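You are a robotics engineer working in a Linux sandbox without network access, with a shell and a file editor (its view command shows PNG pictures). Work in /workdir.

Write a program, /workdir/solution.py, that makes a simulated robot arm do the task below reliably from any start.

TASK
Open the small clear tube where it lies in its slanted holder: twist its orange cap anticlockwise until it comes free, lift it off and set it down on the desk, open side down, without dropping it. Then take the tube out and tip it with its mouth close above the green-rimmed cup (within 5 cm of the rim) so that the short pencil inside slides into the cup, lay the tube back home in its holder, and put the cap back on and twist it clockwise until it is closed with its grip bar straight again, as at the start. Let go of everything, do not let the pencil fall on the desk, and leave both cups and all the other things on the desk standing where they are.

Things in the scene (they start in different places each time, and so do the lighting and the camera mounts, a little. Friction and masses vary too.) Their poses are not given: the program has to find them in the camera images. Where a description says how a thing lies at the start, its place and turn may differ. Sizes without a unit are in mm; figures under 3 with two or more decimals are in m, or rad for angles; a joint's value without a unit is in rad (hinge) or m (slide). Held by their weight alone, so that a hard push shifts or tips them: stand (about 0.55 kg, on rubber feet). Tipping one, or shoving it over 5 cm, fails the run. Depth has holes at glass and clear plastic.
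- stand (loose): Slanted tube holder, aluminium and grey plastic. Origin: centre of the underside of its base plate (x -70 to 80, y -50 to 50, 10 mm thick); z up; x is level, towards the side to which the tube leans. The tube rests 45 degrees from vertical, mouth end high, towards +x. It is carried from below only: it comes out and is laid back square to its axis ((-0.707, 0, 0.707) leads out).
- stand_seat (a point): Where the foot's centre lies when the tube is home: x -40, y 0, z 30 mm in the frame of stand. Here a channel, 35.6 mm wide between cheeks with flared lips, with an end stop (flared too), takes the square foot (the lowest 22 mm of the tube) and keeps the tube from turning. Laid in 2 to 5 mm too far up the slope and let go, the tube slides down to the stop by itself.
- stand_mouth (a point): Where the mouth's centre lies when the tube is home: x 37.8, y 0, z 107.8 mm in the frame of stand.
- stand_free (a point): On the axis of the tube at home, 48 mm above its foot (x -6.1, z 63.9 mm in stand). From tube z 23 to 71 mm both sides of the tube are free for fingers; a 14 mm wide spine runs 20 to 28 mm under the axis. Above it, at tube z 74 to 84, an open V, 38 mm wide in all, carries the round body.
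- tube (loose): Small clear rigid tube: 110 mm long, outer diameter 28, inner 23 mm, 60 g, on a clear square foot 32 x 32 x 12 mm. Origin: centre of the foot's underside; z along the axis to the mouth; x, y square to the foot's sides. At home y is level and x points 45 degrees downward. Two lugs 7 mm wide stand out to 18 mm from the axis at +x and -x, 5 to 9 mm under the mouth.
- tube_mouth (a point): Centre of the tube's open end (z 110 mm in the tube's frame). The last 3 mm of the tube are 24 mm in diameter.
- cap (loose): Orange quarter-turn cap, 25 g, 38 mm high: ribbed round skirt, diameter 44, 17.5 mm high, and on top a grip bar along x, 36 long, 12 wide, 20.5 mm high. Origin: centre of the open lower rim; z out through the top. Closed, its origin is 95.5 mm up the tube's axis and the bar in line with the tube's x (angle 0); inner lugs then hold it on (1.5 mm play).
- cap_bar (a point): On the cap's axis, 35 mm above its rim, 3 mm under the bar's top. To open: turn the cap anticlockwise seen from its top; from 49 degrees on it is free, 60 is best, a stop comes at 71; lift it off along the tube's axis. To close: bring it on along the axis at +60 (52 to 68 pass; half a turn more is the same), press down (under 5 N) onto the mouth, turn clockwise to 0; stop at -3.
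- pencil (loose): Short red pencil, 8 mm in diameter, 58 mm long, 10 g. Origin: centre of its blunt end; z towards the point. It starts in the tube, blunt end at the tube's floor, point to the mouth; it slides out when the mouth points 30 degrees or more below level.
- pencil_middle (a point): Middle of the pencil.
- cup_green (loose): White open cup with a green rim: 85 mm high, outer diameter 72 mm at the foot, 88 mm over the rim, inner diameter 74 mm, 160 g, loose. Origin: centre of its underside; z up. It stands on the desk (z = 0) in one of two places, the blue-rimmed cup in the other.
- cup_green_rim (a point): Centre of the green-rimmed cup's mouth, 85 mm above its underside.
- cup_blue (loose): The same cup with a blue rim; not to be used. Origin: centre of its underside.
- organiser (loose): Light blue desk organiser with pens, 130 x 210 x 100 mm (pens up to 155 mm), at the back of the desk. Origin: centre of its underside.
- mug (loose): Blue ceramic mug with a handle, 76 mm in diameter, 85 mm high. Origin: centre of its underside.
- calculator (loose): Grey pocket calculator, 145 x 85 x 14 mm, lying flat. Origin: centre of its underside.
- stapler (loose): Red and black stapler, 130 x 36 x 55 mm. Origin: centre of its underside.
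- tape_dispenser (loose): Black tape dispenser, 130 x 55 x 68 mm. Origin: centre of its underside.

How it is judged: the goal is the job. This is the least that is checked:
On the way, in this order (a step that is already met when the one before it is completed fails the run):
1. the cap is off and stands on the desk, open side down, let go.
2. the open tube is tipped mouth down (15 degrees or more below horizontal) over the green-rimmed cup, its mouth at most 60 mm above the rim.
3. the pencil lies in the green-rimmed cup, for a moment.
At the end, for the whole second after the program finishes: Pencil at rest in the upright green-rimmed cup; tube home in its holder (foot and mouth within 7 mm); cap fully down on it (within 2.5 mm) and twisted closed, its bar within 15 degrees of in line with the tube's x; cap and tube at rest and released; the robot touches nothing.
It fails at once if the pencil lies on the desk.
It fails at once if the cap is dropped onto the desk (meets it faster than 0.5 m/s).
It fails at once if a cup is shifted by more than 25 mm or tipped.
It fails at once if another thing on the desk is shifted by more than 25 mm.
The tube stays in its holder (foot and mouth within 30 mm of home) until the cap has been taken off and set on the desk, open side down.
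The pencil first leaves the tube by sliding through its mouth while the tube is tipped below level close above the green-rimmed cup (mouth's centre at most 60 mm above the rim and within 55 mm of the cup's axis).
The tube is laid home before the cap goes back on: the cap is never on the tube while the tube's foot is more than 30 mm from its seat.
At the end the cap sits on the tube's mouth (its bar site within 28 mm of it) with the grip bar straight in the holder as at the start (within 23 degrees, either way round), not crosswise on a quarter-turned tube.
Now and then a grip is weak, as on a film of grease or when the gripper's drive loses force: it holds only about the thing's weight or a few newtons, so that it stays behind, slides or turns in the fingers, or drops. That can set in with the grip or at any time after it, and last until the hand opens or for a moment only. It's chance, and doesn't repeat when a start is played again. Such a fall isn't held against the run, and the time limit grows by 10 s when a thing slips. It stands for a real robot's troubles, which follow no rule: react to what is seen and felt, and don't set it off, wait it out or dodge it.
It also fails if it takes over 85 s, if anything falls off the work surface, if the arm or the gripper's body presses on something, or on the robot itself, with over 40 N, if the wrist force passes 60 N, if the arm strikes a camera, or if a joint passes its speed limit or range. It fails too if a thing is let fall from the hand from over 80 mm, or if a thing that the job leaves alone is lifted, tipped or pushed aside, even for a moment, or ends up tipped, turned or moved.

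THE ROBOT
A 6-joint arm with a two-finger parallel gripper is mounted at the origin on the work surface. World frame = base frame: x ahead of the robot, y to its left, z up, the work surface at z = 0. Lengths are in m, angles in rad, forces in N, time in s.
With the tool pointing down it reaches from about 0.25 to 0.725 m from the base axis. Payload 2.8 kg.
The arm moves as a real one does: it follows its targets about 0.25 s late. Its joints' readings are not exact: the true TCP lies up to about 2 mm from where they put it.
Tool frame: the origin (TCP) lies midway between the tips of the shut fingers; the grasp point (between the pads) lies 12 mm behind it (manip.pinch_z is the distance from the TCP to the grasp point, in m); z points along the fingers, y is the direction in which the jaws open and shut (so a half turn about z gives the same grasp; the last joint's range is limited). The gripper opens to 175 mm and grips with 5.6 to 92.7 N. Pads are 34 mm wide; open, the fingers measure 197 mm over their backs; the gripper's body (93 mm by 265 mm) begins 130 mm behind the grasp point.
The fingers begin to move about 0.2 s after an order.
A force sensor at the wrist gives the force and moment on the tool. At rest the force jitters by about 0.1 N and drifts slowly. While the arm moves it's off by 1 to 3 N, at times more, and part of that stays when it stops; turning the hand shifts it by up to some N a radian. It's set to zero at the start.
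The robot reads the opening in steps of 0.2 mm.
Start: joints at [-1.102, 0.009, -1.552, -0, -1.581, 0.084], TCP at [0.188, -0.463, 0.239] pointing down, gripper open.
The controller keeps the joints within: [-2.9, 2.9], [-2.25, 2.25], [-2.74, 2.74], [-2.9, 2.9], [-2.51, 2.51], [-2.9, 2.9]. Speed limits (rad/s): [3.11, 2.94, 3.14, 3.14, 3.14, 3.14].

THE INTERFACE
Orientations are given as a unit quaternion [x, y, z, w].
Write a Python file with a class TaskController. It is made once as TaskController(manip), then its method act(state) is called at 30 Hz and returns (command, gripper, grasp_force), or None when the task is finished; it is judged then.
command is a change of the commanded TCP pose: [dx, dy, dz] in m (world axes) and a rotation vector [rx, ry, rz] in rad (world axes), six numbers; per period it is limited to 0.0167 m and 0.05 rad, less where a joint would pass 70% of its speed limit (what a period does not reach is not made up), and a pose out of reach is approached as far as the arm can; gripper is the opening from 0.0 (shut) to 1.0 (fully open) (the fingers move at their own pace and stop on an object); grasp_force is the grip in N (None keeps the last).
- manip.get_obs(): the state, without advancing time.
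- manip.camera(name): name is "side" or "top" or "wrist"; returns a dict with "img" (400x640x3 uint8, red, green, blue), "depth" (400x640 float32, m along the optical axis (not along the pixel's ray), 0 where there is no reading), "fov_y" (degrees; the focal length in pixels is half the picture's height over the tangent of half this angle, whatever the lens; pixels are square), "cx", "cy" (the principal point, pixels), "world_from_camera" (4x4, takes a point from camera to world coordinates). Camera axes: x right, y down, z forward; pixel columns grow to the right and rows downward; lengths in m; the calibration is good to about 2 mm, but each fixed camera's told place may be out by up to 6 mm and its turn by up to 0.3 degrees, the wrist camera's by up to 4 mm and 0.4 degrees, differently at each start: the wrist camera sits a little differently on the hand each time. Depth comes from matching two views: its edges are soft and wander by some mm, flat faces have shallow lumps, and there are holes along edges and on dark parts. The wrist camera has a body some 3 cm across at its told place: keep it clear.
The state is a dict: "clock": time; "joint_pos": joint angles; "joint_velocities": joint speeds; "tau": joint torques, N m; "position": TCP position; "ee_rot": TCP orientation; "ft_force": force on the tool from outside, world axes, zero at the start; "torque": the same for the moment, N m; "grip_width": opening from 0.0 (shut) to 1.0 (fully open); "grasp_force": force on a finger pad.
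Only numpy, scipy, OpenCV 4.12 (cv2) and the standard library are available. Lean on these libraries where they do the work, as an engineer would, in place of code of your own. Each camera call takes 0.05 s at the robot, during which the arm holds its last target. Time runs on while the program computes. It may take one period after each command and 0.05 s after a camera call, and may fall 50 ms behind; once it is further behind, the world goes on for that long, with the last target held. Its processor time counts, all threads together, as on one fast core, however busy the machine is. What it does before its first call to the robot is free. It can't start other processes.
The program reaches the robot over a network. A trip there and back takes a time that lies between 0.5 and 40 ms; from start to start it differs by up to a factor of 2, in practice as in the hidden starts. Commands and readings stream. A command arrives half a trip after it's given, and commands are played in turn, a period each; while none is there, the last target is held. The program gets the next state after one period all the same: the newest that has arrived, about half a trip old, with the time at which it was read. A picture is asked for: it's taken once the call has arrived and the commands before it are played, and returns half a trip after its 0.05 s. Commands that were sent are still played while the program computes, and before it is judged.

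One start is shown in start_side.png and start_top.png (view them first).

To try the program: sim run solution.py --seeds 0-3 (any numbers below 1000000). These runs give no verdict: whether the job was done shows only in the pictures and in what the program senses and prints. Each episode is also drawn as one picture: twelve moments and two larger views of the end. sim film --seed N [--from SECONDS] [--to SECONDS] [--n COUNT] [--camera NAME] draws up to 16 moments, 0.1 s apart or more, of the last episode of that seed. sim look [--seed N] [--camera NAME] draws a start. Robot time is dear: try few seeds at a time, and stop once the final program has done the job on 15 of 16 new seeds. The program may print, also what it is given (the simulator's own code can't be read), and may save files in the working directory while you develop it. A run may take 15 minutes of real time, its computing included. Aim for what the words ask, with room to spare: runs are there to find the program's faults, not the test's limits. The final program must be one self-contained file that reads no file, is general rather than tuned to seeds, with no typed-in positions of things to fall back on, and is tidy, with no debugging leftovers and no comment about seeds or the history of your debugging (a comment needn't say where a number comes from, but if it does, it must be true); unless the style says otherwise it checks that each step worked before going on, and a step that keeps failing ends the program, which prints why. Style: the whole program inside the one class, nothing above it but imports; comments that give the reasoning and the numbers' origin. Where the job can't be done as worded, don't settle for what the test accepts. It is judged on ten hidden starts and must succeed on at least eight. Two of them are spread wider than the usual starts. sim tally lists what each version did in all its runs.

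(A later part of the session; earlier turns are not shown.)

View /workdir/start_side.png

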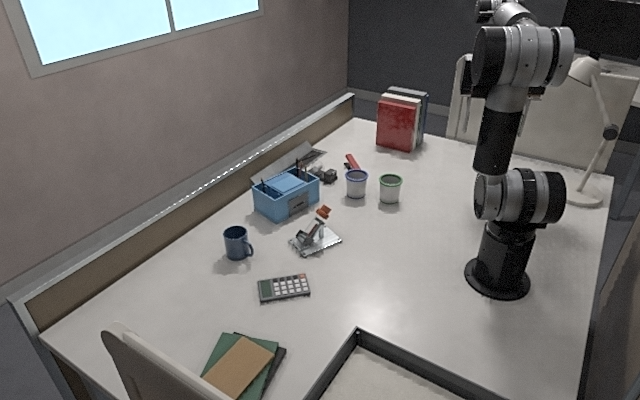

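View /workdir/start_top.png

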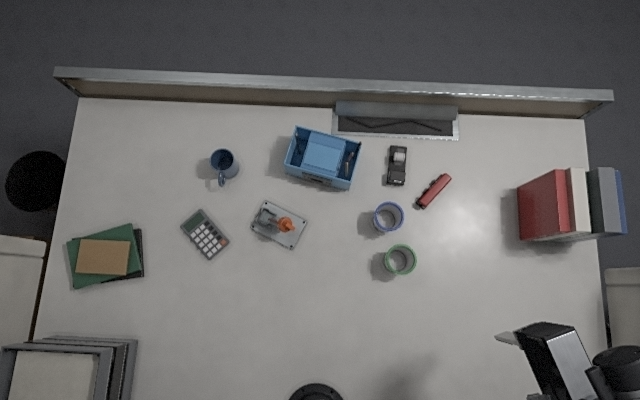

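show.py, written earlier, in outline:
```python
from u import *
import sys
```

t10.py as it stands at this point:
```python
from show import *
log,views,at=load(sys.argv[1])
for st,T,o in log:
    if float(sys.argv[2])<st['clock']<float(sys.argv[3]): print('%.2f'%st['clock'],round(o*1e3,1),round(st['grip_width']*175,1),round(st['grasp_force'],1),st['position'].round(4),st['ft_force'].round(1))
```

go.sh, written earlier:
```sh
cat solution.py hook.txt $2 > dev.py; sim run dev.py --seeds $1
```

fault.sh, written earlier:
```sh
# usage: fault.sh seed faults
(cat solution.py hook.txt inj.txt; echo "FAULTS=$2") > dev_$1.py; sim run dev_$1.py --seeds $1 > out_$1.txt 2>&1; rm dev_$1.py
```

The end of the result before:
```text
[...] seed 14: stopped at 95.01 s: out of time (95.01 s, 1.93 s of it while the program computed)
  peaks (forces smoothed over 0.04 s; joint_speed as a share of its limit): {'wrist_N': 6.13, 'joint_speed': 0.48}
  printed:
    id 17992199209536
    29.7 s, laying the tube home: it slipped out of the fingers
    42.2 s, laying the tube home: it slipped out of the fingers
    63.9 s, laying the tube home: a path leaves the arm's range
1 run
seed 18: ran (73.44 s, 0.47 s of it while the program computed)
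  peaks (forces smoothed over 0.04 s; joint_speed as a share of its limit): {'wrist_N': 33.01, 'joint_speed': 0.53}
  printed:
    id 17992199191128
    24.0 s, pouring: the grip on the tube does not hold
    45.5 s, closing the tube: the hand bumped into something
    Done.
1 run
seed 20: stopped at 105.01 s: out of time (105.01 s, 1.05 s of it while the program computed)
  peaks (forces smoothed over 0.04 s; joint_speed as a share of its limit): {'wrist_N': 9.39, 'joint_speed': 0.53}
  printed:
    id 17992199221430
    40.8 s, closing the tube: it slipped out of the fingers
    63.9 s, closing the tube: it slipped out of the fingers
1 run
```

```bash
cd /workdir; cat > t13.py <<'E'
from show import *
log,views,at=load(sys.argv[1]);prev=None
for st,T,o in log:
    g=st['grasp_force']>10
    if g!=prev and st['clock']>float(sys.argv[2]): print('%.1f'%st['clock'],g,round(st['grip_width']*175,1),round(o*1e3),st['position'].round(3),np.degrees(np.arccos(-T[2,2])).round())
    prev=g
print([(round(t,1),n) for t,n,v,s in views if t>float(sys.argv[2])])
E
python3 t13.py 9209536 28; python3 t13.py 9221430 36; python3 t13.py 9191128 38; python3 t10.py 9191128 44.9 46.2 | awk 'NR%2'; sim film --seed 20 --from 41 --to 101 --n 16 --camera wrist; sim film --seed 14 --from 32 --to 92 --n 16 --camera wrist
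```

View /workdir/pics/part_9_20.png

View /workdir/pics/part_10_14.png

```text
29.3 False 28.0 0 [0.59  0.115 0.176] 43.0
41.1 True 27.6 1 [0.499 0.173 0.008] 1.0
41.3 False 28.0 0 [0.499 0.173 0.008] 1.0
51.8 True 27.2 1 [0.515 0.173 0.011] 15.0
59.9 False 28.0 35 [0.689 0.048 0.019] 41.0
72.7 True 27.2 1 [0.71  0.041 0.011] 15.0
[(31.1, 'wrist'), (32.8, 'wrist'), (34.0, 'wrist'), (41.2, 'wrist'), (42.0, 'wrist'), (43.6, 'wrist'), (45.2, 'wrist'), (46.3, 'wrist'), (51.9, 'wrist'), (52.7, 'wrist'), (60.9, 'wrist'), (62.8, 'wrist'), (63.9, 'wrist'), (64.7, 'wrist'), (65.7, 'wrist'), (66.7, 'wrist'), (72.8, 'wrist'), (73.6, 'wrist')]
38.1 True 11.9 0 [0.311 0.104 0.021] 0.0
40.4 False 12.1 0 [0.37  0.098 0.161] 38.0
48.5 True 43.5 17 [0.326 0.147 0.023] 52.0
48.9 False 42.9 0 [0.326 0.147 0.025] 52.0
48.9 True 42.7 0 [0.326 0.147 0.027] 52.0
57.0 False 43.0 65 [0.365 0.037 0.02 ] 60.0
63.3 True 43.9 17 [0.362 0.047 0.015] 40.0
63.5 False 43.0 0 [0.362 0.047 0.015] 40.0
70.5 True 43.5 17 [0.374 0.026 0.013] 0.0
77.3 False 43.7 65 [0.444 0.008 0.012] 0.0
[(36.1, 'wrist'), (38.9, 'wrist'), (42.2, 'wrist'), (44.0, 'wrist'), (58.1, 'wrist'), (65.3, 'wrist'), (66.9, 'wrist'), (78.3, 'wrist')]
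38.4 False 28.7 50 [0.45  0.109 0.057] 39.0
43.8 True 11.9 0 [0.316 0.091 0.018] 0.0
44.2 False 12.4 0 [0.316 0.091 0.018] 0.0
44.6 True 11.9 0 [0.316 0.091 0.024] 0.0
52.1 False 12.7 34 [ 0.434 -0.016  0.024] 1.0
59.2 True 11.9 0 [ 0.435 -0.03   0.019] 0.0
70.8 False 12.7 34 [0.435 0.078 0.117] 45.0
[(39.5, 'wrist'), (39.5, 'top'), (41.8, 'wrist'), (44.6, 'wrist'), (48.4, 'wrist'), (53.1, 'wrist'), (56.8, 'wrist'), (60.0, 'wrist'), (63.8, 'wrist'), (71.8, 'wrist')]
44.93 0.0 11.9 30.0 [0.3163 0.0906 0.0259] [ 0.   0.2 -0.2]
45.00 0.0 11.9 30.0 [0.3163 0.0906 0.0259] [-0.1  0.3 -0.5]
45.07 0.0 11.9 30.0 [0.3163 0.0906 0.0259] [-0.1  0.2 -0.4]
45.13 0.0 11.9 30.0 [0.3163 0.0906 0.0259] [-0.1  0.2 -0.4]
45.20 0.0 11.9 30.0 [0.3163 0.0906 0.0259] [-0.2  0.2 -0.3]
45.27 0.0 11.9 30.0 [0.3165 0.0907 0.0259] [-0.4 -0.  -0.4]
45.33 0.0 11.9 30.0 [0.3173 0.091  0.0259] [ 0.3 -0.2  0.5]
45.40 0.0 11.9 30.0 [0.3177 0.0912 0.0255] [ 0.3  0.1 -0.3]
45.47 0.0 11.9 30.0 [0.3175 0.0911 0.0245] [-0.   0.2 -0.1]
45.53 0.0 11.9 30.0 [0.3173 0.091  0.0238] [-2.7  1.6 26.7]
45.60 0.0 11.9 30.0 [0.3173 0.091  0.0238] [-4.3  1.5 33.2]
45.67 0.0 11.9 30.0 [0.3173 0.091  0.0238] [-4.4  1.4 32.8]
45.73 0.0 11.9 30.0 [0.3173 0.091  0.0239] [-4.1  0.4 22.6]
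45.80 0.0 11.9 30.0 [0.3173 0.091  0.0239] [-0.3  0.5  8.1]
45.87 0.0 11.9 30.0 [0.3171 0.0909 0.024 ] [ 0.2 -0.3 -0.3]
45.93 0.0 11.9 30.0 [0.3163 0.0906 0.0241] [-0.1 -0.5 -0.4]
46.00 0.0 11.9 30.0 [0.3159 0.0904 0.0245] [-0.1 -0.4 -0.6]
46.07 0.0 11.9 30.0 [0.316  0.0905 0.0251] [ 0.3  0.1 -1. ]
46.13 0.0 11.9 30.0 [0.3164 0.0906 0.0258] [ 0.6 -0.4  0.2]
picture: /workdir/pics/part_9_20.png
picture: /workdir/pics/part_10_14.png
```

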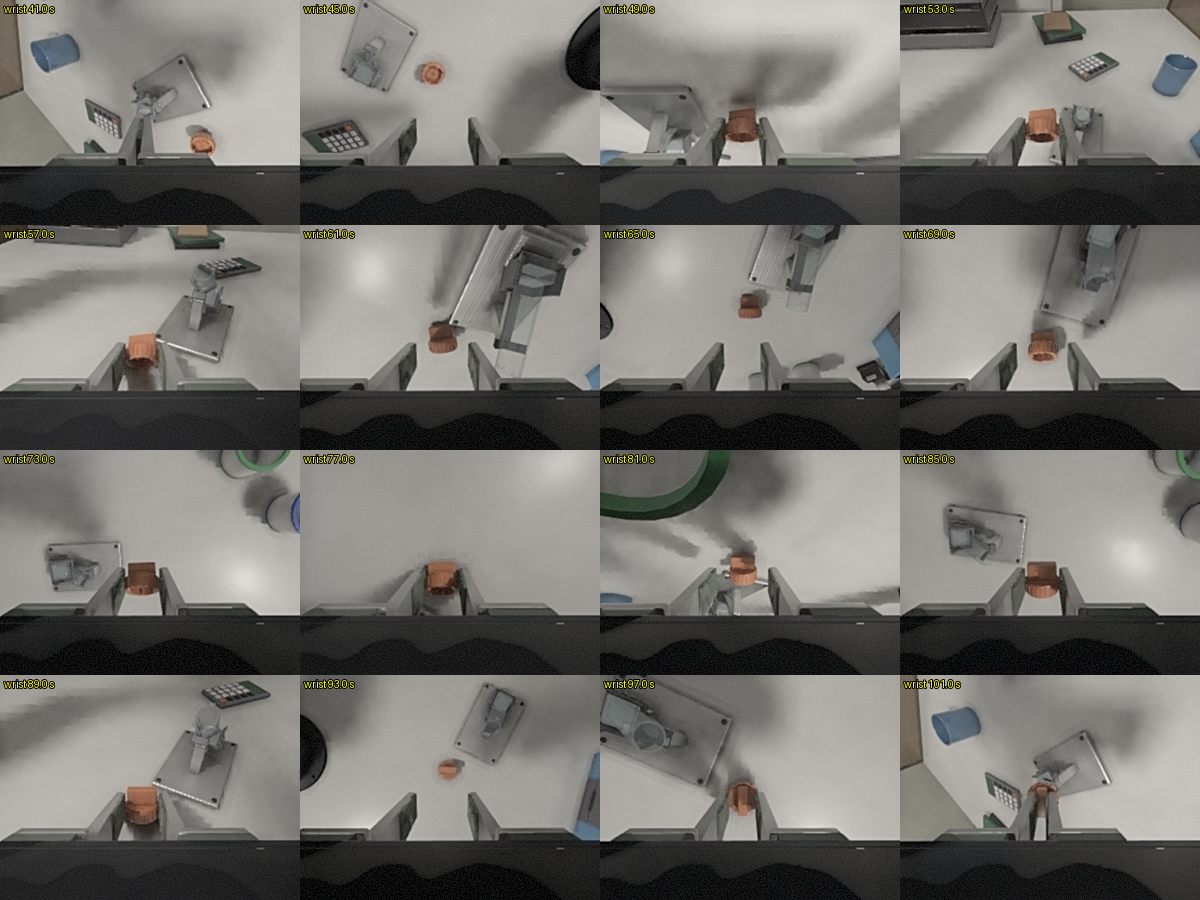

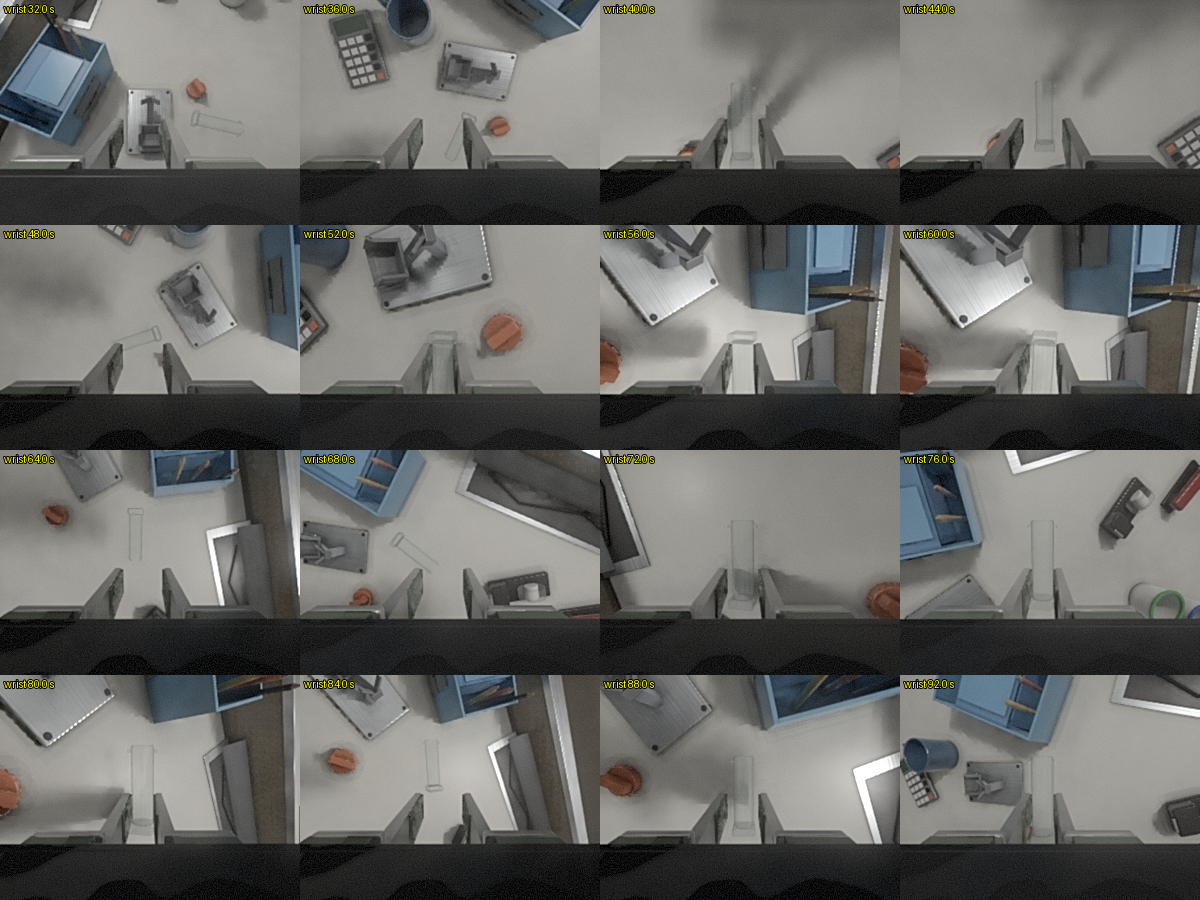

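```bash
cd /workdir && wc -l solution.py && sed -n 1,700p solution.py
```

```bash
cd /workdir && sim tally; cat ed.py go.sh fault.sh hook.txt
```

```text
1361 solution.py
import cv2
import numpy as np
from scipy import ndimage
from scipy.optimize import least_squares
from scipy.spatial.transform import Rotation


class TaskController:
    """Uncap the tube, pour the pencil into the green cup, lay the tube home, cap it again.

    The job is one generator that yields a command per period. Poses are 4x4 matrices,
    lengths in m. The top camera finds things roughly; the wrist camera, calibrated on the
    finger pads, fits the known shapes to their outlines. Every step starts by looking where
    its object is, so after a slip or a drop the same step is simply tried again.
    """

    class Setback(Exception):
        """A step went wrong in a way that another try may mend."""

    DT = 1 / 30
    TRIES = 5
    UP = np.array([0, 0, 1.])

    # Arm: axes and link vectors, fitted to logged joint angles and TCP poses.
    AXES = np.array([[0, 0, 1], [0, 1, 0], [0, -1, 0], [0, 0, 1], [0, -1, 0], [0, 0, 1.]])
    LINKS = np.array([[0, .00868, .28903], [0, 0, .35139], [0, 0, .49529],
                      [0, -.05044, 0], [0, 0, .40689], [0, 0, 0]])
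    LIMITS = np.array([2.9, 2.25, 2.74, 2.9, 2.51, 2.9])
    JOINT_SPEED = 1.6       # rad/s; the controller clips commands at 70% of about 3
    STROKE = .175
    GRIP_FORCE = 30.
    # The arm is stiff (some 40 N/mm) and 0.25 s late, so it may yield only slowly: m/s per N.
    GIVE = .00015
    # Hand as boxes (centre, half size) in the tool frame: body, wrist, camera with bracket.
    HAND = np.array([[[0, 0, -.19], [.047, .133, .049]], [[0, 0, -.35], [.055, .055, .11]],
                     [[.07, .01, -.25], [.025, .025, .025]]])
    CRUISE = .18            # TCP height that takes a carried thing over the stand (.137)

    # Sizes from the task's description.
    CAP_SEAT = .0955        # the closed cap's rim, up the tube's axis
    TUBE_LENGTH = .110
    RIM_HEIGHT = .085
    OPEN_ANGLE = np.radians(60)

    SLOPES = np.radians(np.linspace(15, -45, 7))    # of the pour; the pencil slides at -30
    LEANS = (0, 12, 24, 32)     # of the hand on the tube, in degrees towards the mouth
    TUBE_GRIP = .046        # fingers are free from .023 to .071; the heavy foot asks for low
    CAP_GRIP = .020         # fingertips just over the skirt (.0175): no room to slide in
    # The base plate's four dark screws, measured in wrist pictures.
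    SCREWS = np.array([[x, y, .0105] for x in (-.062, .072) for y in (-.042, .042)])

    def __init__(self, manip):
        self.manip = manip
        self.pinch = manip.pinch_z
        # Convex parts for the outlines: a few tenths under size, as edges are rounded or ribbed.
        self.cap_parts = [self._cylinder(.0214, 0, .0175), self._box(.0172, .006, .0175, .0377)]
        self.tube_parts = [self._cylinder(.0139, .012, .107), self._cylinder(.012, .107, .110),
                           self._box(.016, .016, 0, .012), self._box(.018, .0035, .101, .105)]
        self.pixels = np.dstack(np.meshgrid(np.arange(640.), np.arange(400.)))
        self.state = manip.get_obs()
        self.target = self._hand_pose()
        self.opening = self.STROKE
        self.mount = self.mount_fix = np.eye(4)     # wrist camera as told, and its correction
        self.stand = self.rim = self.obstacles = None
        self.cap = None                 # where it was last seen
        self.lost_at = None             # where to look for a thing that got away
        self.held = None                # the hand's pose on the thing it holds
        self.load = self.held_width = None
        self.sight_bias = np.eye(4)     # what the camera adds to self.held for the tube
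        self.bumped = False
        self.pencil_seen = False
        self.job = self._job()

    def act(self, state):
        self.state = state
        command = next(self.job, None)
        if command is None:
            return None
        return command, self.opening / self.STROKE, self.GRIP_FORCE

    # ------------------------------------------------------------------ geometry

    @staticmethod
    def _tf(x=0., y=0., z=0., rx=0., ry=0., rz=0.):
        """Pose from a shift and a rotation vector."""
        pose = np.eye(4)
        pose[:3, :3] = cv2.Rodrigues(np.array([rx, ry, rz], float))[0]
        pose[:3, 3] = x, y, z
        return pose

    @staticmethod
    def _apply(pose, points):
        return np.asarray(points) @ pose[:3, :3].T + pose[:3, 3]

    @staticmethod
    def _turn(start, end):
        """World rotation vector from one orientation to another."""
        return Rotation.from_matrix(end[:3, :3] @ start[:3, :3].T).as_rotvec()

    @staticmethod
    def _wrap(angle, period=2 * np.pi):
        return (angle + period / 2) % period - period / 2

    @staticmethod
    def _cylinder(radius, low, high):
        angles = np.linspace(0, 2 * np.pi, 24, endpoint=False)
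        return np.array([[radius * np.cos(a), radius * np.sin(a), z]
                         for a in angles for z in (low, high)])

    @staticmethod
    def _box(half_x, half_y, low, high):
        return np.array([[x, y, z] for x in (-half_x, half_x) for y in (-half_y, half_y)
                         for z in (low, high)])

    @staticmethod
    def _solid_distance(excess):
        """Signed distance to a box or cylinder, from how far a point exceeds each half size."""
        return np.linalg.norm(np.maximum(excess, 0), axis=-1) + np.minimum(excess.max(-1), 0)

    def _at_height(self, pose, z):
        return self._tf(z=z - pose[2, 3]) @ pose

    def _hand_pose(self):
        return self._tf(*self.state["position"],
                        *Rotation.from_quat(self.state["ee_rot"]).as_rotvec())

    def _gap(self):
        return self.state["grip_width"] * self.STROKE

    def _home(self):
        """Pose of the tube when it lies in the holder."""
        return self.stand @ self._tf(-.04, 0, .03, ry=np.pi / 4)

    def _seat(self, angle=0., lift=0.):
        """Pose of the cap on the tube at home, turned open by angle and drawn off by lift."""
        return self._home() @ self._tf(z=self.CAP_SEAT + lift, rz=angle)

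    # ------------------------------------------------------------------ reach and clearance

    def _forward(self, joints):
        """TCP pose and Jacobian."""
        turn, place, axes, origins = np.eye(3), np.zeros(3), [], []
        for axis, link, angle in zip(self.AXES, self.LINKS, joints):
            axes.append(turn @ axis)
            origins.append(place)
            turn = turn @ cv2.Rodrigues(axis * angle)[0]
            place = place + turn @ link
        pose = np.eye(4)
        pose[:3, :3], pose[:3, 3] = turn * [-1, -1, 1], place
        return pose, np.hstack([np.cross(axes, place - np.array(origins)), axes]).T

    def _bearings(self, pose):
        """Bearing of the wrist from the base, and the hand's yaw within half a turn of it."""
        wrist = pose[:3, 3] - self.LINKS[4, 2] * pose[:3, 2]
        bearing = np.arctan2(wrist[1], wrist[0])
        yaw = np.arctan2(pose[1, 0] + pose[0, 1], pose[0, 0] - pose[1, 1])
        return bearing, bearing + self._wrap(yaw - bearing)

    def _inverse(self, pose, joints=None):
        """Elbow-up joint angles by damped Newton steps; None if out of reach."""
        if joints is None:
            bearing, yaw = self._bearings(pose)
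            joints = np.array([bearing, .2, -1.6, 0, -1.5, bearing - yaw])
        for _ in range(15):
            now, jacobian = self._forward(joints)
            error = np.r_[pose[:3, 3] - now[:3, 3], self._turn(now, pose)]
            if abs(error).max() < 1e-3:
                return joints
            step = np.linalg.solve(jacobian.T @ jacobian + 1e-4 * np.eye(6), jacobian.T @ error)
            joints = joints + step / max(1, abs(step).max() / .6)
        return None

    def _box_distance(self, pose, boxes, things):
        """Distance from boxes in a frame at pose to the nearest thing, 30 mm at most."""
        distance = .03
        for centre, half in np.array(boxes):
            centre, reach = self._apply(pose, centre), abs(pose[:3, :3]) @ half + .03
            close = things[things[:, 2] > centre[2] - reach[2]]
            close = close[(abs(close - centre) < reach).all(1)]
            excess = abs((close - centre) @ pose[:3, :3]) - half
            distance = self._solid_distance(excess).min(initial=distance)
        return distance

    def _clearance(self, pose, things):
        """Distance of the hand and a carried tube from things, and of its body from the desk."""
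        fingers = [[[0, y, -.07], [.017, .012, .07]] for y in (-.026, .026)]
        lowest = self._apply(pose, self.HAND[:, 0])[:, 2] - self.HAND[:, 1] @ abs(pose[2, :3])
        clearance = min(lowest.min(), self._box_distance(pose, [*self.HAND, *fingers], things))
        if self.held is not None and self.load == "tube":
            # Without the mouth's end, which is meant to come close to the cup.
            clearance = min(clearance, self._box_distance(
                pose @ np.linalg.inv(self.held), [[[0, 0, .035], [.016, .016, .035]]], things))
        return clearance

    def _things(self, *extras):
        """Points to keep clear of: what the top camera saw, and "stand", "tube" or "cap" too."""
        def block(pose, *ranges):
            axes = [np.linspace(low, high, int((high - low) / .008) + 2) for low, high in ranges]
            return self._apply(pose, np.stack(np.meshgrid(*axes), -1).reshape(-1, 3))

        points, home = [self.obstacles], self._home()
        if "stand" in extras:   # plate, post, channel, spine and V
            points += [block(self.stand, (-.07, .08), (-.05, .05), (.008, .01)),
                       block(self.stand, (.02, .04), (-.007, .007), (.01, .07)),
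                       block(home, (-.005, .028), (-.024, .024), (-.008, .022)),
                       block(home, (.02, .028), (-.007, .007), (.022, .074)),
                       block(home, (0, .028), (-.019, .019), (.074, .084))]
        if "tube" in extras:
            points.append(block(home, (-.016, .016), (-.016, .016), (0, self.TUBE_LENGTH)))
        if "cap" in extras:
            points.append(self._apply(self.cap, np.vstack(self.cap_parts)))
        return np.vstack(points)

    def _ease(self, poses, things):
        """1 if all poses are comfortable, under 0 if one collides or is out of range."""
        ease = 1.
        for pose in poses:
            ease = min(ease, self._clearance(pose, things) / .02)
            joints = self._inverse(pose) if ease > 0 else None
            if joints is None:
                return -1.
            # A stretched elbow and a straight wrist are singular; keep 0.3 rad from both.
            margin = min((self.LIMITS - abs(joints)).min(), -joints[2] - .3, -joints[4] - .3)
            ease = min(ease, margin / .15)
        return ease

    def _best(self, options, ease_of):
        """The first comfortable option, or else the least cramped; None if none will do."""
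        best, best_ease = None, 0.
        for option in options:
            ease = ease_of(option)
            if ease > best_ease + .01:
                best, best_ease = option, ease
            if ease >= 1:
                break
        return best

    def _choose(self, what, options, poses_of, *extras):
        """The best option, judged by the hand poses that it needs."""
        things = self._things(*extras)
        best = self._best(options, lambda option: self._ease(poses_of(option), things))
        if best is None:
            raise self.Setback(f"no room to {what}")
        return best

    # ------------------------------------------------------------------ motion

    def _step(self, pose=None):
        """One period: command the pose, then watch for a lost grip or a collision."""
        pose = self.target if pose is None else pose
        command = np.r_[pose[:3, 3] - self.target[:3, 3], self._turn(self.target, pose)]
        self.target = pose
        yield command
        if self.held is not None and self._gap() < self.held_width - .006:
            self.held = None
            raise self.Setback("it slipped out of the fingers")
        was_bumped, self.bumped = self.bumped, np.linalg.norm(self.state["ft_force"]) > 22
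        if self.bumped and not was_bumped:
            raise self.Setback("the hand bumped into something")

    def _wait(self, seconds):
        for _ in range(round(seconds / self.DT)):
            yield from self._step()

    def _settle(self, tolerance=.001):
        """Wait for the lagging arm to arrive, for a second at most."""
        for _ in range(30):
            now = self._hand_pose()
            if (np.linalg.norm(now[:3, 3] - self.target[:3, 3]) < tolerance
                    and np.linalg.norm(self._turn(now, self.target)) < 8 * tolerance):
                return
            yield from self._step()
        # Far off with nothing in the way: the controller clipped a command, and does not make up.
        if (self._exceeds(np.linalg.inv(now) @ self.target, .003, 1)
                and np.linalg.norm(self.state["ft_force"]) < 6):
            goal, self.target = self.target, now
            yield from self._move(goal, speed=.05)
            yield from self._wait(.4)

    def _to_coords(self, pose):
        """Position, yaw and tilt. Blending these keeps the last joint inside its range and
        changes the slope of a carried tube evenly."""
        yaw = self._bearings(pose)[1]
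        tilt = self._turn(self._tf(rx=np.pi), self._tf(rz=-yaw) @ pose)
        return np.r_[pose[:3, 3], yaw, tilt[:2]]

    def _from_coords(self, c):
        return self._tf(*c[:3], rz=c[3]) @ self._tf(rx=c[4], ry=c[5]) @ self._tf(rx=np.pi)

    def _path(self, legs, speed, spin=1.2):
        """Poses, a period apart, through the legs (poses, or pairs of pose and speed) with
        rounded corners; None if the arm cannot follow them."""
        coords, times = [self._to_coords(self.target)], [0.]
        joints = self._inverse(self.target, self.state["joint_pos"])
        for leg in legs:
            pose, pace = leg if isinstance(leg, tuple) else (leg, speed)
            start, end = coords[-1], self._to_coords(pose)
            length, angle = np.linalg.norm((end - start).reshape(2, 3), axis=1)
            count = int(max(length / .04, angle / .12)) + 1
            for c in np.linspace(start, end, count + 1)[1:]:
                previous, joints = joints, self._inverse(self._from_coords(c), joints)
                if previous is None or joints is None or (abs(joints) > self.LIMITS).any():
                    return None
                coords.append(c)
                times.append(times[-1] + max(length / count / pace, angle / count / spin, 1e-4,
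                                             abs(joints - previous).max() / self.JOINT_SPEED))
        ticks = np.arange(-4, times[-1] / self.DT + 6) * self.DT
        path = np.column_stack([np.interp(ticks, times, c) for c in np.transpose(coords)])
        path = ndimage.uniform_filter1d(path, 9, axis=0, mode="nearest")
< truncated lines 311-422 >
...self._settle(.002)

    # ------------------------------------------------------------------ pictures

    def _look(self, name="wrist"):
        view = dict(self.manip.camera(name))
        view["focal"] = 200 / np.tan(np.radians(view["fov_y"]) / 2)
        view["centre"] = np.array([view["cx"], view["cy"]])
        view["pose"] = np.array(view["world_from_camera"])
        view["free"] = np.ones((400, 640), np.uint8)    # pixels that the hand does not hide
        if name == "wrist":
            view["hand"] = view["pose"] @ np.linalg.inv(self.mount)
            view["pose"] = view["pose"] @ self.mount_fix
            finger = self._box(.017, .0055, -.14, -.001)
            for part in (finger + [0, self._gap() / 2 + .005, 0],
                         finger - [0, self._gap() / 2 + .005, 0],
                         self._box(.023, .133, -.2, -.14)):
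                corners = self._project(view, self._apply(view["hand"], part))
                cv2.fillConvexPoly(view["free"], cv2.convexHull(np.int32(corners.round())), 0)
        return view

    @staticmethod
    def _project(view, points):
        local = (points - view["pose"][:3, 3]) @ view["pose"][:3, :3]
        return local[..., :2] / np.maximum(local[..., 2:], .01) * view["focal"] + view["centre"]

    @staticmethod
    def _rays(view, pixels):
        """World directions of pixels, scaled to one unit of depth."""
        flat = (pixels - view["centre"]) / view["focal"]
        return flat @ view["pose"][:3, :2].T + view["pose"][:3, 2]

    def _points(self, view, mask):
        mask = mask & (view["depth"] > 0)
        return view["pose"][:3, 3] + self._rays(view, self.pixels[mask]) * view["depth"][mask, None]

    def _on_level(self, view, pixels, z):
        rays, eye = self._rays(view, pixels), view["pose"][:3, 3]
        return eye + rays * (z - eye[2]) / rays[..., 2:]

    @staticmethod
    def _hue_mask(view, low, high, saturation):
        hsv = cv2.cvtColor(cv2.GaussianBlur(view["img"], (3, 3), .6), cv2.COLOR_RGB2HSV)
        return (((hsv[..., 0].astype(int) - low) % 180 <= high - low)
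                & (hsv[..., 1] > saturation) & (hsv[..., 2] > 35))

    @staticmethod
    def _blobs(mask, least):
        """Connected parts of a mask with at least this many pixels, largest first."""
        _, labels, stats, _ = cv2.connectedComponentsWithStats(np.uint8(mask))
        areas = stats[1:, cv2.CC_STAT_AREA]
        return [labels == i + 1 for i in np.argsort(-areas) if areas[i] >= least]

    def _orange(self, view):
        """The cap's pixels. Hue finds its core; the edge is put where red minus blue has
        fallen half way, which does not depend on how bright the background is."""
        if "orange" not in view:
            chroma = cv2.GaussianBlur(np.float32(view["img"][..., 0]) - view["img"][..., 2],
                                      (3, 3), .6)
            chroma -= np.median(chroma[::8, ::8])
            core = self._hue_mask(view, 4, 19, 40) & (chroma > 12)
            level = cv2.dilate(chroma * core, np.ones((5, 5), np.uint8))
            view["orange"] = (level > 0) & (chroma > level / 2)
        return view["orange"]

    @staticmethod
    def _holes(view):
        """Clear plastic gives no depth; the opening removes the thin holes along edges."""
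        return cv2.morphologyEx(np.uint8(view["depth"] == 0), cv2.MORPH_OPEN,
                                np.ones((3, 3), np.uint8)) > 0

    def _near(self, view, mask, point, radius):
        """The part of a mask that lies within radius of a point, as the camera sees it."""
        reach = radius * view["focal"] / np.linalg.norm(point - view["pose"][:3, 3])
        disc = np.zeros(mask.shape, np.uint8)
        cv2.circle(disc, tuple(int(c) for c in self._project(view, point)), int(reach), 1, -1)
        return mask & (disc & view["free"] > 0)

    @staticmethod
    def _outline(mask, free, count=120):
        """Outline pixels, without those where something else covers the shape."""
        contours = cv2.findContours(np.uint8(mask), cv2.RETR_EXTERNAL, cv2.CHAIN_APPROX_NONE)[0]
        points = np.vstack([np.zeros((0, 2), int)] + [c[:, 0] for c in contours if len(c) > 15])
        free = cv2.erode(free, np.ones((5, 5), np.uint8), borderValue=0)
        points = points[free[points[:, 1], points[:, 0]] > 0]
        return points[::len(points) // count + 1].astype(float)

    def _outline_error(self, view, parts, pose, outline):
        """Signed distance in pixels of outline points from the silhouette of convex parts."""
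        distances = []
        for part in parts:
            flat = np.float32(self._project(view, self._apply(pose, part)))
            hull = cv2.convexHull(flat)[:, 0].astype(float)
            along = np.diff(hull, axis=0, append=hull[:1])
            normals = along[:, ::-1] * [1, -1] / (np.hypot(*along.T)[:, None] + 1e-9)
            distances.append((outline @ normals.T - (hull * normals).sum(1)).max(1))
        return np.min(distances, axis=0) + .5   # outline pixels lie half a pixel inside

    def _fit(self, errors, guess, spread):
        """Robust fit of a pose. spread: how far it may be from the guess along and about the
        guess's own axes, 0 for not at all. Returns the pose and the share of errors under 1.5."""
        spread = np.array(spread, float)
        free = spread > 0

        def pose_of(x):
            change = np.zeros(6)
            change[free] = (x - 1) * spread[free]
            return guess @ self._tf(*change)

        def residuals(x, scale):    # Cauchy loss on the errors only: the spread stays firm
            error = errors(pose_of(x))
            return np.r_[np.sign(error) * scale * np.sqrt(np.log1p((error / scale) ** 2)),
                         2 * (x - 1)]

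        x = np.ones(free.sum())     # counted from 1, since the solver's steps are relative
        for scale in (4., 1.):      # a wide catch first, then outliers are let go
            x = least_squares(residuals, x, args=(scale,), diff_step=2e-3, ftol=2e-3, max_nfev=10).x
        return pose_of(x), np.mean(abs(errors(pose_of(x))) < 1.5)

    def _best_fit(self, errors, guesses, spread, keep=1):
        """Refine the most promising guesses and take the best result."""
        def cost(pose, scale):
            return np.log1p((errors(pose) / scale) ** 2).sum()

        fits = []
        for guess in sorted(guesses, key=lambda pose: cost(pose, 3))[:keep]:
            fits.append(self._fit(errors, guess, spread))
            if fits[-1][1] > .98:
                break
        return min(fits, key=lambda fit: cost(fit[0], 1))

    # ------------------------------------------------------------------ finding things

    def _calibrate(self):
        """Fit the wrist camera's mount to the edges of the open hand, which are dark against
        the desk. This makes the camera most exact right where the fingers are.
        Returns whether the edges fit."""
        view = self._look()
        hand = self._hand_pose()
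        self.mount = np.linalg.inv(hand) @ view["world_from_camera"]
        grey = np.float32(view["img"]).mean(2)
        # Ends in the tool frame, measured in wrist pictures, and the search range in pixels:
        # the body's near edge, then each pad's tip and far edge.
        edges = [([.0215, -.03, -.1415], [.0215, .03, -.1415], [0, 0, 1], 25)]
        for y in (-self._gap() / 2, self._gap() / 2):
            edges += [([-.011, y, -.002], [.011, y, -.002], [0, 0, 1], 10),
                      ([-.015, y, -.006], [-.015, y, -.036], [-1, 0, 0], 10)]

        def line(fix, a, b):
            ends = self._project({**view, "pose": self.mount @ fix}, np.array([a, b]))
            along = ends[1] - ends[0]
            return ends, np.array([along[1], -along[0]]) / np.hypot(*along)

        found = []
        for a, b, outward, reach in edges:
            ends, normal = line(np.eye(4), a, b)
            out = line(np.eye(4), a, a + np.multiply(outward, .001))[0]
            normal *= np.sign(normal @ (out[1] - out[0]))
            across = np.arange(-reach, reach, .1)[:, None] * normal
            spots = np.linspace(*ends, 14)[:, None] + across
            profiles = ndimage.map_coordinates(grey, [spots[..., 1], spots[..., 0]], order=1)
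            steps = ndimage.gaussian_filter1d(profiles, 7, axis=1, order=1).argmax(1)
            found.append(spots[np.arange(14), steps])

        def errors(fix):
            lines = [line(fix, a, b) for a, b, _, _ in edges]
            return 4 * np.concatenate([(p - e[0]) @ n for p, (e, n) in zip(found, lines)])

        self.mount_fix, share = self._fit(errors, np.eye(4), [.004] * 3 + [.007] * 3)
        return share > .7

    def _find_rim(self, view, near=None):
        """Centre of the green rim: green pixels, taken to the rim's height, must form a ring."""
        red, green, blue = cv2.split(cv2.GaussianBlur(np.float32(view["img"]), (3, 3), .6))
        tint = green - np.maximum(red, blue)
        tint -= np.median(tint[::8, ::8])
        tinted = (tint > 3) & (view["free"] > 0)
        tint, pixels = tint[tinted], self.pixels[tinted]
        flat = self._on_level(view, pixels, self.RIM_HEIGHT - .002)[:, :2]

        def off_ring(centre, spots):    # .0405 is midway between the inner and outer radius
            return (np.linalg.norm(spots - centre, axis=-1) - .0405) / .004

        if near is None:    # depth tells the rim from flat green things
            z = view["pose"][2, 3] + self._rays(view, pixels)[:, 2] * view["depth"][tinted]
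            likely = (z > .055) & (z < .11)
        else:
            likely = abs(off_ring(near[:2], flat)) < 4
        if likely.sum() < 30:
            return None
        # Glare washes colours out, so the threshold is half of what the rim itself shows.
        strong = tint > np.sort(tint[likely])[-20] / 2
        if near is None:    # the centre is found by voting
            spots = flat[likely & strong]
            grid = np.mgrid[-.06:.061:.005, -.06:.061:.005].reshape(2, -1).T + np.median(spots, 0)
            near = grid[(abs(off_ring(grid[:, None], spots)) < 1.5).sum(1).argmax()]
        flat = flat[strong & (abs(off_ring(near[:2], flat)) < 4)]
        if len(np.unique(np.arctan2(*(flat - near[:2]).T) // (np.pi / 8))) < 9:
            return None     # no more than half of a ring
        centre = least_squares(off_ring, near[:2], args=(flat,), loss="cauchy", x_scale=.01).x
        return np.r_[centre, self.RIM_HEIGHT]

    def _survey(self):
        """From the top camera: the stand roughly, the green cup, and all that is in the way."""
        view = self._look("top")
        cloud = self._points(view, self.pixels.sum(2) % 3 == 0)
        desk = np.median(cloud[(abs(cloud[:, 2]) < .025) & (abs(cloud[:, 1]) < .4), 2])
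        cloud[:, 2] -= desk     # the top camera's height is off by several mm

        # The cap is the orange blob at the right height with the tube's depth hole beside it.
        holes, options = self._holes(view), []
        for blob in self._blobs(self._orange(view), 40):
            points = self._points(view, blob)
            if len(points) and abs(np.median(points[:, 2]) - desk - .115) < .025:
                cap = self._on_level(view, self.pixels[blob].mean(0), .108)
                for hole in self._blobs(self._near(view, holes, cap, .11), 40)[:1]:
                    tube = self._on_level(view, self.pixels[hole].mean(0), .058)
                    options.append((blob.sum(), cap, cap - tube))
        if not options:
            raise self.Setback("the capped tube is not to be seen")
        _, cap, lean = max(options, key=lambda option: option[0])
        # The middle of the closed cap is 38 mm along the stand's x.
        self.stand = self._tf(*cap[:2], rz=np.arctan2(lean[1], lean[0])) @ self._tf(-.038)
        self.rim = self._find_rim(view)
        if self.rim is None:
            raise self.Setback("the green rim is not to be seen")

        on_stand = (abs(self._apply(np.linalg.inv(self.stand), cloud)[:, :2] - [.005, 0])
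                    < [.085, .06]).all(1)
        # Under .22 m and off the base: that leaves out the arm in its start pose.
        things = cloud[(cloud[:, 2] > .011) & (cloud[:, 2] < .22) & ~on_stand
                       & (np.hypot(cloud[:, 0], cloud[:, 1]) > .16) & (abs(cloud[:, 1]) < .6)]
        # Pens are too thin for the depth picture: the whole organiser counts as tall as they.
        blue = self._blobs(self._hue_mask(view, 92, 110, 60), 600)[:1]
        pens = [self._points(view, blob)[::2] * [1, 1, 0] + [0, 0, z]
                for blob in blue for z in (.125, .155)]
        column = [self._cylinder(r, z, z + .04) for r, z in
                  ((.1, 0), (.07, .08), (.08, .16), (.13, .24), (.13, .32))]
        cells = np.round(np.vstack([things, *pens, *column]) / .01).astype(int)
        self.obstacles = np.unique(cells, axis=0) * .01

    def _find_stand(self, view, reach=.007):
        """Correct the stand's pose by the screws that show. Returns how many did."""
        grey = cv2.GaussianBlur(np.float32(view["img"]).mean(2), (0, 0), .8)
        closed = cv2.morphologyEx(grey, cv2.MORPH_CLOSE, np.ones((11, 11), np.uint8))
        # A screw is darker than its surroundings on every side; edges and shadows are not.
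        ring = np.zeros((15, 15), np.uint8)
        cv2.circle(ring, (7, 7), 6, 1)
        spot = (cv2.erode(grey, ring) - grey) / (closed + 1)
        seen, found = [], []
        for screw in self.SCREWS:
            score = spot * self._near(view, spot > .12, self._apply(self.stand, screw), reach)
            if score.any():
                row, column = np.unravel_index(score.argmax(), score.shape)
                patch = np.s_[max(row - 5, 0):row + 6, max(column - 5, 0):column + 6]
                weight = np.maximum((closed - grey)[patch] - .4 * (closed - grey)[row, column], 0)
                seen.append(screw)
                found.append(np.average(self.pixels[patch], (0, 1), weight))
        if len(seen) < 2:
            return 0

        def errors(pose):
            return 2 * (self._project(view, self._apply(pose, seen)) - found).ravel()

        # Height is left a little free: it takes up the arm's own error in this posture.
        pose, share = self._fit(errors, self.stand, [.02, .02, .002, 0, 0, .2])
        if share < .75:
            return 0
        self.stand = pose
        return len(seen)

    def _cap_errors(self, view, near, radius=.05):
        """Misfit of a cap pose to the orange outline and to the depth inside it."""
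        blobs = self._blobs(self._near(view, self._orange(view), near, radius), 120)
        if not blobs:
            raise self.Setback("the cap is not where it should be")
        mask = blobs[0]
        # Deep shade makes false edges, between the jaws above all: only the outermost count.
        hull = cv2.convexHull(cv2.findNonZero(np.uint8(mask)))
        rim = cv2.polylines(np.zeros(mask.shape, np.uint8), [hull], True, 1, 4)
```

```text
versions 1-12: 29 runs
version 13, dev_15.py: 1 runs, on seeds 15; peak wrist force 8 N, highest fall 37 mm, largest shift of a thing to be left alone 0 mm
version 14, dev_16.py: 1 runs, on seeds 16; peak wrist force 10 N, highest fall 120 mm, largest shift of a thing to be left alone 0 mm
version 15, dev_15.py: 1 runs, on seeds 15; peak wrist force 8 N, highest fall 36 mm, largest shift of a thing to be left alone 0 mm
version 16, dev_13.py: 1 runs, on seeds 13; peak wrist force 8 N, highest fall 88 mm, largest shift of a thing to be left alone 0 mm
version 17, dev_14.py: 1 runs, on seeds 14; peak wrist force 6 N, highest fall 66 mm, largest shift of a thing to be left alone 0 mm
version 18, dev_19.py: 1 runs, on seeds 19; peak wrist force 8 N, highest fall 69 mm, largest shift of a thing to be left alone 24 mm
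version 19, dev_17.py: 1 runs, on seeds 17; peak wrist force 8 N, highest fall 60 mm, largest shift of a thing to be left alone 0 mm
version 20, dev_18.py: 1 runs, on seeds 18; peak wrist force 45 N, highest fall 26 mm, largest shift of a thing to be left alone 0 mm
version 21, dev_14.py: 1 runs, on seeds 14; peak wrist force 18 N, highest fall 81 mm, largest shift of a thing to be left alone 0 mm
version 22, dev_18.py: 1 runs, on seeds 18; peak wrist force 33 N, highest fall 40 mm, largest shift of a thing to be left alone 0 mm
version 23, dev_14.py: 1 runs, on seeds 14; peak wrist force 6 N, highest fall 65 mm, largest shift of a thing to be left alone 0 mm
version 24, dev_20.py: 1 runs, on seeds 20; peak wrist force 9 N, highest fall 77 mm, largest shift of a thing to be left alone 0 mm
The program as it stands hasn't run.
s=open('solution.py').read()
def rep(a,b):
    global s
    assert s.count(a)==1,(s.count(a),a)
    s=s.replace(a,b)
def between(a,b,new):
    global s
    i=s.index(a); j=s.index(b,i) if b else len(s)
    s=s[:i]+new+s[j:]
def save(): open('solution.py','w').write(s)
cat solution.py hook.txt $2 > dev.py; sim run dev.py --seeds $1
# usage: fault.sh seed faults
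(cat solution.py hook.txt inj.txt; echo "FAULTS=$2; $3") > dev_$1.py; sim run dev_$1.py --seeds $1 > out_$1.txt 2>&1; rm dev_$1.py

import pickle as _pk, time as _tm, traceback as _tb
_Base = TaskController
class TaskController(_Base):
    def __init__(s, manip):
        s._log=[]; s._views=[]; s._id='%d%03d'%(_tm.time()*10,np.random.default_rng().integers(1000)); super().__init__(manip); print('id',s._id)
    def _look(s,name='wrist'):
        v=super()._look(name); s._views.append((s.state['clock'],name,{**v,'depth':v['depth'].astype('f2')},s.state)); return v
    def act(s,st):
        try: r=super().act(st)
        except Exception: print(_tb.format_exc()); r=None
        s._log.append((st,s.target,s.opening))
        if r is None or len(s._log)%2300==0: _pk.dump((s._log,s._views[-38:],{k:v for k,v in s.__dict__.items() if isinstance(v,np.ndarray)}),open('d/r_%s.pkl'%s._id,'wb'))
        return r
```

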